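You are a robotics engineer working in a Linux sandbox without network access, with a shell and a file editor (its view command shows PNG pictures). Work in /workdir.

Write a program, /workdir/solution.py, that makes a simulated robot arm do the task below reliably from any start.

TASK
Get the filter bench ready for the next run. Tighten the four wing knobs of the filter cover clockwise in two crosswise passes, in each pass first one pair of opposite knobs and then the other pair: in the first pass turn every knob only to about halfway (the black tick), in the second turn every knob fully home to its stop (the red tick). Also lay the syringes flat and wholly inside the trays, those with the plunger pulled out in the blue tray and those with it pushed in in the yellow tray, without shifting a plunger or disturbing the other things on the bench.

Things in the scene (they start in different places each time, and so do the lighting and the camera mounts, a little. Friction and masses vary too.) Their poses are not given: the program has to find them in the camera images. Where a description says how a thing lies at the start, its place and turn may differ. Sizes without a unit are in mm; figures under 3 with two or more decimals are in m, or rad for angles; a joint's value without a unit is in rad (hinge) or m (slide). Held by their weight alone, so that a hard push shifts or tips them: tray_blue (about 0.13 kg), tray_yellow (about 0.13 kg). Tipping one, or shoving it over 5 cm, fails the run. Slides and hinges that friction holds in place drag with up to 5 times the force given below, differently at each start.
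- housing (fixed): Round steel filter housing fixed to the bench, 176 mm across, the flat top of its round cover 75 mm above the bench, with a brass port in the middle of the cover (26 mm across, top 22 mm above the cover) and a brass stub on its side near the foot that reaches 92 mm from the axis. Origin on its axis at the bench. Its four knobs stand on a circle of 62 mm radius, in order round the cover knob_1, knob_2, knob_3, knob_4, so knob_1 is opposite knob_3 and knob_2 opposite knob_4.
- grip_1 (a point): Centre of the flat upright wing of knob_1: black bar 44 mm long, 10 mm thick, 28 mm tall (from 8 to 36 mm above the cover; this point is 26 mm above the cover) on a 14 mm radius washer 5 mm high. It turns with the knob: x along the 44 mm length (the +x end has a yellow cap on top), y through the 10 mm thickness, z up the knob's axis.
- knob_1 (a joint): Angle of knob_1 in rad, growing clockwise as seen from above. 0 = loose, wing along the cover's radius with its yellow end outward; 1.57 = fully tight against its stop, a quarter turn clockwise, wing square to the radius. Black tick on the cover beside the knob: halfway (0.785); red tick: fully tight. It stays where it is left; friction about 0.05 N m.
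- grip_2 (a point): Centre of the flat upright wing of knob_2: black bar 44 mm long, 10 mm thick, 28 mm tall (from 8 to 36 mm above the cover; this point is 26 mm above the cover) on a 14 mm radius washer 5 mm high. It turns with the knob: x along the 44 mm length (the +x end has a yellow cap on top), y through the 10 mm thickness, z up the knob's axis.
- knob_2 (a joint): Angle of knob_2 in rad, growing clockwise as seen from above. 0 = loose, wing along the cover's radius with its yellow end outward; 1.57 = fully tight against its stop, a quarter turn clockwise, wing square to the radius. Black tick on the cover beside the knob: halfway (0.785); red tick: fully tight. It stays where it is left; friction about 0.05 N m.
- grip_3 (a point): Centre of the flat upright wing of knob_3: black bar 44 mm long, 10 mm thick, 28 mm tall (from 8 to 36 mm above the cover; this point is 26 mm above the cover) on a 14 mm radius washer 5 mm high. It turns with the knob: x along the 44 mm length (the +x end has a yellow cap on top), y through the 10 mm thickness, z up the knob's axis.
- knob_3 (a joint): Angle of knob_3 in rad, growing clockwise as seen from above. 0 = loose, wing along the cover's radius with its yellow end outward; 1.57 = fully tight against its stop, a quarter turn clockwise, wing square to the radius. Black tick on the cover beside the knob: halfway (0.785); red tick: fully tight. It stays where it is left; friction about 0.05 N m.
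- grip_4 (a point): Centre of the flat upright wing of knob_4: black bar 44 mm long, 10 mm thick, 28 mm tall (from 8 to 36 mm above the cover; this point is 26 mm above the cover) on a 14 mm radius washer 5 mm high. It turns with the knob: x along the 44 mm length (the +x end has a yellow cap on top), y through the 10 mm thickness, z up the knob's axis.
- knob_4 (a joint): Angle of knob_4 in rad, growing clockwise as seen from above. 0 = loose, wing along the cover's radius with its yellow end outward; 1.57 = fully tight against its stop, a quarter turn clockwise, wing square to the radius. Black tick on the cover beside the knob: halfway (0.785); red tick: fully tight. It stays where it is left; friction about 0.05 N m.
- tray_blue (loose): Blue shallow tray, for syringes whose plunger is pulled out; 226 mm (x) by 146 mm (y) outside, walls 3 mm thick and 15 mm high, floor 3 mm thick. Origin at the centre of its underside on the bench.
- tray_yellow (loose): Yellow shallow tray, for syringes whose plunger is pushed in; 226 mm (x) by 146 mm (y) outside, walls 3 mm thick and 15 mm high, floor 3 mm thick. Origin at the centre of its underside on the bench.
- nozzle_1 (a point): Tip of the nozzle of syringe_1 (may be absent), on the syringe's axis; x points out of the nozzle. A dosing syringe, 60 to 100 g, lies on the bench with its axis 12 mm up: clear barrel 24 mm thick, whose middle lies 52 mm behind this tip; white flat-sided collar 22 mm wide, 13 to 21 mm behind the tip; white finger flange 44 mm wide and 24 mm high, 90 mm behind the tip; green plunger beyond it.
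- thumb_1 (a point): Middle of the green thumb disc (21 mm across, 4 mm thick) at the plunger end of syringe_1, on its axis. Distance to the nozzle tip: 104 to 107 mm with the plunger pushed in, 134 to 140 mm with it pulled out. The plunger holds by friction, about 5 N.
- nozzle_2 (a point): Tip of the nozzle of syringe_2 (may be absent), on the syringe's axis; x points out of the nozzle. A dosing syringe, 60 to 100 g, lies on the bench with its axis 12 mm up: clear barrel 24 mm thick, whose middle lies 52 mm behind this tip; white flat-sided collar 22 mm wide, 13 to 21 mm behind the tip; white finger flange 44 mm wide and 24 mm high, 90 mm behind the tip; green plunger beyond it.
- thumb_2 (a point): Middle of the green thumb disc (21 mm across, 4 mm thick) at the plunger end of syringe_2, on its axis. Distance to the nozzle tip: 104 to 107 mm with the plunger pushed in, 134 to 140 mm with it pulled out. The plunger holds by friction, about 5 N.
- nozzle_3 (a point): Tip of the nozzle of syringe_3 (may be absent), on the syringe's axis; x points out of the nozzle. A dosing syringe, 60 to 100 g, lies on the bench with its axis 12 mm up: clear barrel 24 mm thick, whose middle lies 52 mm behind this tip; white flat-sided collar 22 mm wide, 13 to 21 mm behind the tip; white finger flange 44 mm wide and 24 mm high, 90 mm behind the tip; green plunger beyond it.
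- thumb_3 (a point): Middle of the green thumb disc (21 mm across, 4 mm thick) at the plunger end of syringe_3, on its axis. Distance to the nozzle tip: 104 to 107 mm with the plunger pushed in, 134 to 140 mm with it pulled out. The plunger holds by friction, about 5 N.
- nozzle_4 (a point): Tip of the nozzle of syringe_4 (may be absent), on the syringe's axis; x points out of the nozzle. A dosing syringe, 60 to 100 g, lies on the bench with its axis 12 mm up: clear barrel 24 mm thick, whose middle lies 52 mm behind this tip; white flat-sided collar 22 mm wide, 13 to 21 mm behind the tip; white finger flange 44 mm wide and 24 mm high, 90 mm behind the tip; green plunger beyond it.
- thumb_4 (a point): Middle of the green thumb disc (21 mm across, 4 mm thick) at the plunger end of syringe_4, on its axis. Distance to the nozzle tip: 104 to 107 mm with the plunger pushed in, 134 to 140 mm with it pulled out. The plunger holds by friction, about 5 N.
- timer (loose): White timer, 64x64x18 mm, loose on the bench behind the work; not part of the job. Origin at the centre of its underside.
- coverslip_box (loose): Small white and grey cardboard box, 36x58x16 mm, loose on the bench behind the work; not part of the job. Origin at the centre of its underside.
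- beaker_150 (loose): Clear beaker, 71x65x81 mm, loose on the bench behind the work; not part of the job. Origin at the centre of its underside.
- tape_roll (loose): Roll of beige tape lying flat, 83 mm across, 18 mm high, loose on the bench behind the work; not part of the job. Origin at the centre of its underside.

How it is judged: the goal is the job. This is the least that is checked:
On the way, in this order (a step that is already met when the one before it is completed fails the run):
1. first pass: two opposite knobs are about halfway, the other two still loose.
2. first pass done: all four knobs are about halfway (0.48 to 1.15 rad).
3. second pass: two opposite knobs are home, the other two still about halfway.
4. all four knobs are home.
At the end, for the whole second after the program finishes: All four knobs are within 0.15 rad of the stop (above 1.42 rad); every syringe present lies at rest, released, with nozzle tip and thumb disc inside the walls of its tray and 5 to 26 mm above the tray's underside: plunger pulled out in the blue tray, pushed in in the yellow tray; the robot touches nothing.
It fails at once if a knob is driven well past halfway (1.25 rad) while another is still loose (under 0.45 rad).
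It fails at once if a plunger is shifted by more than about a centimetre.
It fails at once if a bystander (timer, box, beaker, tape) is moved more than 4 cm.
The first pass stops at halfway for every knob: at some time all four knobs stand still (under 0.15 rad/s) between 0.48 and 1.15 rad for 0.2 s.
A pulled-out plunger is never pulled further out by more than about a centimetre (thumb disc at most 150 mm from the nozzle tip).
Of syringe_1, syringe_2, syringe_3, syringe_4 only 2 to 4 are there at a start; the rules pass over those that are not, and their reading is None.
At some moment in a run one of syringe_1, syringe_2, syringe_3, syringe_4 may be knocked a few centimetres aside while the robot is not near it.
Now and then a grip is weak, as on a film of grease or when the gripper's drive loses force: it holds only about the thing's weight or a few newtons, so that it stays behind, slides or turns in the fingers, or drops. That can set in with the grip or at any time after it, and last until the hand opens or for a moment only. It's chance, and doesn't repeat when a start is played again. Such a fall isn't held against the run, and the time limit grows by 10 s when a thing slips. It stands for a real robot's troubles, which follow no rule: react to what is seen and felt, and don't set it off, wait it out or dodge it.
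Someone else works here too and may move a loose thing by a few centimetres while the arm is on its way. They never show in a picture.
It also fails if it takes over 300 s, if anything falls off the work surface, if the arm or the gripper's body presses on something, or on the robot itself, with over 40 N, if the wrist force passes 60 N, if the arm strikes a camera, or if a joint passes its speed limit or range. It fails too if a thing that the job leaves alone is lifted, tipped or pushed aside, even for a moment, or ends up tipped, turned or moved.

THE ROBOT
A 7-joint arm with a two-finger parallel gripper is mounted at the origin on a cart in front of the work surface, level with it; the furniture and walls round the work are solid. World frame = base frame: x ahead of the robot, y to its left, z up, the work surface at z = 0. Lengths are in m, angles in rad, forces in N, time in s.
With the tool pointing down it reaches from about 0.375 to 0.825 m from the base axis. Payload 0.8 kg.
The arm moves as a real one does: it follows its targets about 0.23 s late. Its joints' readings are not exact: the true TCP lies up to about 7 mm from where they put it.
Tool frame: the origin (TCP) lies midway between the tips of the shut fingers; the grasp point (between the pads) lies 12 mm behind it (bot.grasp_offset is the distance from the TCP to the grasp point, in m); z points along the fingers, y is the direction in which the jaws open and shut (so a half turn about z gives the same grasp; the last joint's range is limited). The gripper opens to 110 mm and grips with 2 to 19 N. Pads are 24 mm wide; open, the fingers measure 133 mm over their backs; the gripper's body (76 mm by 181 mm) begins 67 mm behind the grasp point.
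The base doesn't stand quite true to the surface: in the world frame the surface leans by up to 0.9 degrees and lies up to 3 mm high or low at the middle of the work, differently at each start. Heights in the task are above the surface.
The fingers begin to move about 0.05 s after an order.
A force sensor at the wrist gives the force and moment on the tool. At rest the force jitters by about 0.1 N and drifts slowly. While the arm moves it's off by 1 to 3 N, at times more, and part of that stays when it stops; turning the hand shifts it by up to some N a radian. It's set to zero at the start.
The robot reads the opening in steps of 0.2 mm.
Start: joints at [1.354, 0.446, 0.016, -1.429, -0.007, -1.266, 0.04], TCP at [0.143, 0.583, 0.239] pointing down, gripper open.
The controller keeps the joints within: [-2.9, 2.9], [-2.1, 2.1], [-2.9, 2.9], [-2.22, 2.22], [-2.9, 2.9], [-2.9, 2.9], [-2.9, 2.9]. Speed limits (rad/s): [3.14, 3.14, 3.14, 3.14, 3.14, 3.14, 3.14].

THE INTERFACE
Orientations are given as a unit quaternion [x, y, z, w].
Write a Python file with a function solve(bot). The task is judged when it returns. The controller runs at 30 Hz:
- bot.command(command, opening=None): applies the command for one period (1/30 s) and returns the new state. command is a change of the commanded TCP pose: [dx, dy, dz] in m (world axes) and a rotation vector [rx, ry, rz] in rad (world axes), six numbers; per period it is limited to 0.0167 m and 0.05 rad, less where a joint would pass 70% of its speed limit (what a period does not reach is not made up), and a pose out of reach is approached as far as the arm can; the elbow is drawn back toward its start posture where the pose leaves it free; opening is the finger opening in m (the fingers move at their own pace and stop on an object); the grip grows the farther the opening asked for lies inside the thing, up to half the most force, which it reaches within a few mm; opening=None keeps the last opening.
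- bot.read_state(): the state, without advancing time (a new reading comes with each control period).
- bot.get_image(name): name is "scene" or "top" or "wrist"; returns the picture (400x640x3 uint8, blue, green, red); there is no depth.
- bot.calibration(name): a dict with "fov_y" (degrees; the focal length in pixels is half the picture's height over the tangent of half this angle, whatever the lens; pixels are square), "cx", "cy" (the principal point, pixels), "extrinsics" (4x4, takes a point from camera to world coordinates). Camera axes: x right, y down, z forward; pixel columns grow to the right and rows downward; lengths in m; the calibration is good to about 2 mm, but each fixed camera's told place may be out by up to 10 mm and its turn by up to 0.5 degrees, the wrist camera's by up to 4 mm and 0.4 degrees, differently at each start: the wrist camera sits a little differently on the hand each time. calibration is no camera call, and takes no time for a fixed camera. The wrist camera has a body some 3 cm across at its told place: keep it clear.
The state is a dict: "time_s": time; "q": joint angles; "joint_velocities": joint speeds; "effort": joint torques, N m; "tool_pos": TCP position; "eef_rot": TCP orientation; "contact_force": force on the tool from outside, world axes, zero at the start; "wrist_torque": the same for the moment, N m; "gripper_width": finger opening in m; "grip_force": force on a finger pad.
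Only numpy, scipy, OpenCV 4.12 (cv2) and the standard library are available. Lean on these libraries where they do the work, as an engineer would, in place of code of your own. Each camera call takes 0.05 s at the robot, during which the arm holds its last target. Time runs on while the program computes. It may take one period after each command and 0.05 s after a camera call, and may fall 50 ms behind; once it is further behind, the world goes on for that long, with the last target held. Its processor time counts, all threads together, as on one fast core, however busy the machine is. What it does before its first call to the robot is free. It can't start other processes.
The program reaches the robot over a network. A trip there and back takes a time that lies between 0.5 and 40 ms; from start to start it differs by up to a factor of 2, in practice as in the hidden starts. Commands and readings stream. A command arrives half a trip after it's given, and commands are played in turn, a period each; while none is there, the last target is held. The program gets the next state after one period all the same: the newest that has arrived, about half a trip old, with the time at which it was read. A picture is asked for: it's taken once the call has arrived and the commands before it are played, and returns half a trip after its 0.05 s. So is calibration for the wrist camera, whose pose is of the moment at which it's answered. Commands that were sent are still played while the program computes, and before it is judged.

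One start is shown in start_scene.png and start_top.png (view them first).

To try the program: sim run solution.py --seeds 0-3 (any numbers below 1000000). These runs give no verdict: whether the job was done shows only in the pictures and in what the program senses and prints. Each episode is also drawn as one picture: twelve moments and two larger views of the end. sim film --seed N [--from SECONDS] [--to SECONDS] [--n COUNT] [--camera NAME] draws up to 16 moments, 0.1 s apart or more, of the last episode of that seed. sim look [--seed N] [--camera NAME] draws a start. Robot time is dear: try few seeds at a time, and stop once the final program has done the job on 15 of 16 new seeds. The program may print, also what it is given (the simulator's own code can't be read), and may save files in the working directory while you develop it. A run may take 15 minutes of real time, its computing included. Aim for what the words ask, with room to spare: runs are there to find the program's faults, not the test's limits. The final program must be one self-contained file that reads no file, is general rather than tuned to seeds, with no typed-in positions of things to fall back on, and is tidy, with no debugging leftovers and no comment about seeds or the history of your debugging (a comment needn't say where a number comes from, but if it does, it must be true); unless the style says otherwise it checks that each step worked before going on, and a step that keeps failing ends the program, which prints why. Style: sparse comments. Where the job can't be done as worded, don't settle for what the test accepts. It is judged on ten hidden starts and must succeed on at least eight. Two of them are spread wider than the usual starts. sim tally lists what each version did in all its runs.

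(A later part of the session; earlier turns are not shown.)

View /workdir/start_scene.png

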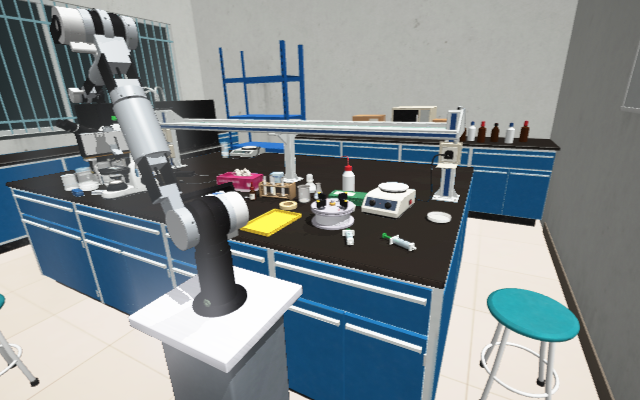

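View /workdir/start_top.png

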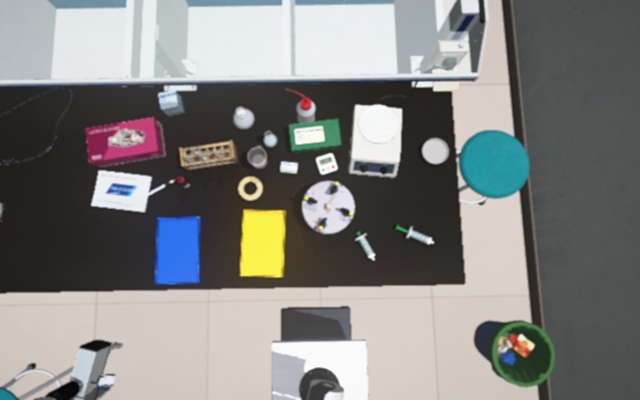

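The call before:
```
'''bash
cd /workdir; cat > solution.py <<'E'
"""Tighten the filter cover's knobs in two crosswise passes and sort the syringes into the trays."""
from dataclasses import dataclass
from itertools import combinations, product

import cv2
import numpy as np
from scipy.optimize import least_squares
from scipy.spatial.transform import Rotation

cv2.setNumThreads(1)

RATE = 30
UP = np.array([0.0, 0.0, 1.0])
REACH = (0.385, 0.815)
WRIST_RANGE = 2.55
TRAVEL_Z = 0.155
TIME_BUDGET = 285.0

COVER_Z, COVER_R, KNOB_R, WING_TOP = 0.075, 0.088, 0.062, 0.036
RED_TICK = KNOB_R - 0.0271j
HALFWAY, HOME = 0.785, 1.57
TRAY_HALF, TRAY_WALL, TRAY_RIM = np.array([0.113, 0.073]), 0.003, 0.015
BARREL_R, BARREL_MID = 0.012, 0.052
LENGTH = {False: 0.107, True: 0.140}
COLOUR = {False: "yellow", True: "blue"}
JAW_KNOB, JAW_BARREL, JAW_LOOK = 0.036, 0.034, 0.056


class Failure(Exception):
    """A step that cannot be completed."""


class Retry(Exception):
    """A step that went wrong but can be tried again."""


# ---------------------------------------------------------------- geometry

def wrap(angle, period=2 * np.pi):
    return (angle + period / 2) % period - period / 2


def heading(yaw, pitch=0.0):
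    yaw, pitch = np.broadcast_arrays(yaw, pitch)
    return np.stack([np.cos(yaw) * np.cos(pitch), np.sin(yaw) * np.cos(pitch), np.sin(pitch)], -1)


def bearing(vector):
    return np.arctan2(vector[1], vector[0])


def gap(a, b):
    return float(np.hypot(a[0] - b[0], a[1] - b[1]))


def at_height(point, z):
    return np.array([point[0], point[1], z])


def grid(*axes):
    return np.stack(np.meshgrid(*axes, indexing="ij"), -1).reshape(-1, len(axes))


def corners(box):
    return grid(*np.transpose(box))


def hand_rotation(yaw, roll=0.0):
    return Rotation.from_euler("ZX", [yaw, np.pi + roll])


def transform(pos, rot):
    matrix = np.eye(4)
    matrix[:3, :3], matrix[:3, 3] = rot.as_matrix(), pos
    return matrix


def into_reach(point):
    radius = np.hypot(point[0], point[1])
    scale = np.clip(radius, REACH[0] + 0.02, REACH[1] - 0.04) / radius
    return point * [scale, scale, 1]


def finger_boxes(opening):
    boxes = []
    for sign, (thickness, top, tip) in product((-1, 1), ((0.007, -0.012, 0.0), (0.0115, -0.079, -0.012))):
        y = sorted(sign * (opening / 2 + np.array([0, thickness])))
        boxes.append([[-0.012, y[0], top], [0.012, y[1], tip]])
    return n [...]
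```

View /workdir/m.png

```text
0 [0.55  0.003 0.075] [True, True] [(1, (0.96), (0.015), 0.374), (1, (0.96), (0.015), 0.233), (0, (0.96), (0.013), 0.307)] 0.16
1 [0.586 0.    0.075] [True, True] [(1, (0.97), (0.013), 0.266), (0, (0.97), (0.014), 0.17)] 0.11
2 [ 0.595 -0.024  0.075] [True, False] [(0, (0.97), (0.014), 0.201), (1, (0.97), (0.014), 0.259), (1, (0.97), (0.014), 0.255)] 0.15
3 [0.529 0.006 0.075] [True, True] [(0, (0.97), (0.013), 0.324), (1, (0.97), (0.014), 0.328), (0, (0.97), (0.013), 0.179), (1, (0.97), (0.013), 0.253)] 0.23
4 [ 0.538 -0.003  0.075] [True, True] [(0, (0.96), (0.015), 0.361), (0, (0.95), (0.014), 0.303), (1, (0.94), (0.015), 0.151)] 0.17
5 [0.61  0.018 0.075] [True, False] [(1, (0.97), (0.013), 0.337), (0, (0.97), (0.014), 0.179)] 0.11
6 [ 0.55  -0.042  0.075] [True, False] [(1, (0.97), (0.013), 0.242), (1, (0.97), (0.014), 0.212), (0, (0.96), (0.014), 0.143), (0, (0.94), (0.01), 0.382)] 0.19
7 [0.529 0.09  0.075] [True, True] [(1, (0.98), (0.013), 0.494), (0, (0.98), (0.012), 0.399), (0, (0.97), (0.014), 0.228), (1, (0.97), (0.015), 0.247)] 0.19
8 [ 0.514 -0.069  0.075] [True, False] [(1, (0.96), (0.016), 0.268), (0, (0.95), (0.016), 0.148)] 0.12
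9 [ 0.553 -0.102  0.075] [True, True] [(0, (0.97), (0.013), 0.204), (1, (0.97), (0.013), 0.197)] 0.11
10 [ 0.505 -0.063  0.075] [True, False] [(1, (0.96), (0.013), 0.202), (0, (0.96), (0.015), 0.152)] 0.11
11 [0.472 0.084 0.075] [True, False] [(0, (0.98), (0.014), 0.445), (1, (0.98), (0.013), 0.408), (0, (0.97), (0.013), 0.51)] 0.15
12 [0.526 0.039 0.075] [True, False] [(0, (0.98), (0.013), 0.446), (1, (0.97), (0.012), 0.19), (0, (0.97), (0.013), 0.322), (1, (0.97), (0.014), 0.148)] 0.17
13 [ 0.598 -0.09   0.075] [True, True] [(0, (0.96), (0.014), 0.319), (0, (0.96), (0.016), 0.152)] 0.11
14 [ 0.487 -0.027  0.075] [True, True] [(0, (0.97), (0.013), 0.308), (1, (0.97), (0.015), 0.346), (1, (0.96), (0.015), 0.199), (0, (0.96), (0.015), 0.184), (1, (0.78), (0.012), 0.875)] 0.23
15 [ 0.487 -0.006  0.075] [True, True] [(0, (0.95), (0.017), 0.424), (1, (0.94), (0.016), 0.241), (0, (0.92), (0.017), 0.184)] 0.14
16 [ 0.631 -0.051  0.075] [True, False] [(1, (0.97), (0.014), 0.17), (0, (0.97), (0.014), 0.263), (0, (0.96), (0.013), 0.171)] 0.14
17 [0.595 0.021 0.075] [True, True] [(0, (0.97), (0.013), 0.282), (0, (0.97), (0.011), 0.458), (1, (0.97), (0.014), 0.356), (1, (0.96), (0.011), 0.275), (1, (0.72), (0.012), 0.84)] 0.18
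18 [0.508 0.045 0.075] [True, False] [(0, (0.98), (0.013), 0.239), (1, (0.98), (0.013), 0.314), (0, (0.97), (0.013), 0.272)] 0.15
19 [0.556 0.012 0.075] [True, False] [(0, (0.98), (0.012), 0.262), (0, (0.97), (0.013), 0.221), (1, (0.97), (0.014), 0.325), (1, (0.71), (0.011), 0.952)] 0.16
20 [0.61  0.048 0.075] [True, False] [(0, (0.96), (0.012), 0.269), (1, (0.95), (0.012), 0.307)] 0.12
21 [ 0.58  -0.042  0.075] [True, False] [(1, (0.97), (0.012), 0.35), (1, (0.97), (0.013), 0.237), (0, (0.97), (0.012), 0.175), (1, (0.72), (0.012), 0.915)] 0.18
22 [0.574 0.09  0.075] [True, False] [(0, (0.96), (0.016), 0.486), (1, (0.96), (0.014), 0.272), (0, (0.96), (0.014), 0.239), (1, (0.96), (0.017), 0.365)] 0.19
23 [0.571 0.03  0.075] [True, False] [(0, (0.97), (0.011), 0.369), (1, (0.97), (0.012), 0.209), (1, (0.97), (0.011), 0.358)] 0.14
24 [ 0.511 -0.009  0.075] [True, True] [(1, (0.96), (0.014), 0.192), (0, (0.96), (0.014), 0.221), (1, (0.96), (0.015), 0.358), (0, (0.96), (0.016), 0.31)] 0.16
25 [ 0.562 -0.09   0.075] [True, False] [(0, (0.96), (0.014), 0.15), (1, (0.96), (0.015), 0.299), (0, (0.96), (0.014), 0.156)] 0.14
26 [0.511 0.027 0.075] [True, False] [(0, (0.98), (0.013), 0.3), (0, (0.97), (0.013), 0.176), (1, (0.97), (0.014), 0.216), (1, (0.97), (0.014), 0.208)] 0.17
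27 [0.502 0.045 0.075] [True, False] [(1, (0.97), (0.013), 0.214), (0, (0.97), (0.013), 0.303), (1, (0.97), (0.012), 0.275)] 0.15
28 [ 0.61  -0.027  0.075] [True, False] [(0, (0.97), (0.013), 0.269), (1, (0.97), (0.013), 0.246), (0, (0.97), (0.015), 0.136)] 0.18
29 [0.46  0.081 0.075] [True, False] [(1, (0.98), (0.013), 0.468), (1, (0.98), (0.013), 0.216), (0, (0.97), (0.013), 0.264), (0, (0.97), (0.012), 0.359)] 0.18
30 [0.556 0.024 0.075] [True, False] [(1, (0.97), (0.012), 0.278), (1, (0.97), (0.013), 0.413), (0, (0.97), (0.013), 0.191), (0, (0.96), (0.013), 0.262)] 0.2
31 [ 0.559 -0.012  0.075] [True, False] [(0, (0.98), (0.014), 0.378), (1, (0.98), (0.012), 0.226), (1, (0.98), (0.014), 0.251), (0, (0.97), (0.014), 0.213)] 0.19
32 [ 0.625 -0.033  0.075] [True, False] [(0, (0.98), (0.013), 0.163), (0, (0.97), (0.014), 0.369)] 0.13
33 [0.55  0.021 0.075] [True, True] [(0, (0.98), (0.013), 0.427), (1, (0.98), (0.014), 0.151), (1, (0.97), (0.017), 0.352), (0, (0.97), (0.015), 0.192)] 0.18
34 [ 0.544 -0.066  0.075] [True, True] [(0, (0.95), (0.015), 0.148), (1, (0.95), (0.015), 0.26), (1, (0.94), (0.018), 0.17), (1, (0.73), (0.012), 0.828)] 0.17
35 [ 0.469 -0.078  0.075] [True, False] [(1, (0.97), (0.013), 0.253), (1, (0.97), (0.014), 0.232), (0, (0.96), (0.014), 0.181)] 0.15
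36 [ 0.523 -0.006  0.075] [True, True] [(0, (0.97), (0.015), 0.328), (0, (0.96), (0.015), 0.278), (1, (0.96), (0.015), 0.173)] 0.15
37 [0.526 0.018 0.075] [True, False] [(1, (0.98), (0.014), 0.256), (0, (0.98), (0.011), 0.321), (1, (0.98), (0.013), 0.429), (0, (0.97), (0.013), 0.197)] 0.19
38 [0.541 0.087 0.075] [True, True] [(1, (0.97), (0.015), 0.196), (1, (0.97), (0.015), 0.384), (0, (0.96), (0.013), 0.452)] 0.13
39 [ 0.523 -0.03   0.075] [True, True] [(1, (0.96), (0.016), 0.236), (0, (0.95), (0.017), 0.168)] 0.12
40 [ 0.532 -0.015  0.075] [True, True] [(1, (0.96), (0.014), 0.278), (0, (0.96), (0.017), 0.375)] 0.14
41 [0.571 0.006 0.075] [True, False] [(0, (0.97), (0.014), 0.179), (1, (0.97), (0.014), 0.37), (1, (0.97), (0.014), 0.261), (0, (0.96), (0.015), 0.176)] 0.17
42 [0.559 0.03  0.075] [True, False] [(0, (0.97), (0.014), 0.336), (0, (0.97), (0.014), 0.393), (1, (0.97), (0.012), 0.236), (1, (0.96), (0.013), 0.164)] 0.16
43 [ 0.487 -0.117  0.075] [True, False] [(0, (0.98), (0.014), 0.206), (1, (0.96), (0.016), 0.182)] 0.11
44 [ 0.511 -0.075  0.075] [True, True] [(1, (0.98), (0.014), 0.166), (0, (0.97), (0.013), 0.355)] 0.1
45 [ 0.574 -0.012  0.075] [True, False] [(1, (0.97), (0.012), 0.214), (0, (0.97), (0.012), 0.386), (1, (0.97), (0.01), 0.218), (0, (0.97), (0.012), 0.157)] 0.15
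46 [ 0.514 -0.105  0.075] [True, True] [(0, (0.98), (0.014), 0.255), (1, (0.97), (0.014), 0.214)] 0.11
47 [0.604 0.006 0.075] [True, True] [(1, (0.97), (0.014), 0.14), (1, (0.97), (0.016), 0.262), (0, (0.96), (0.016), 0.38)] 0.14
```

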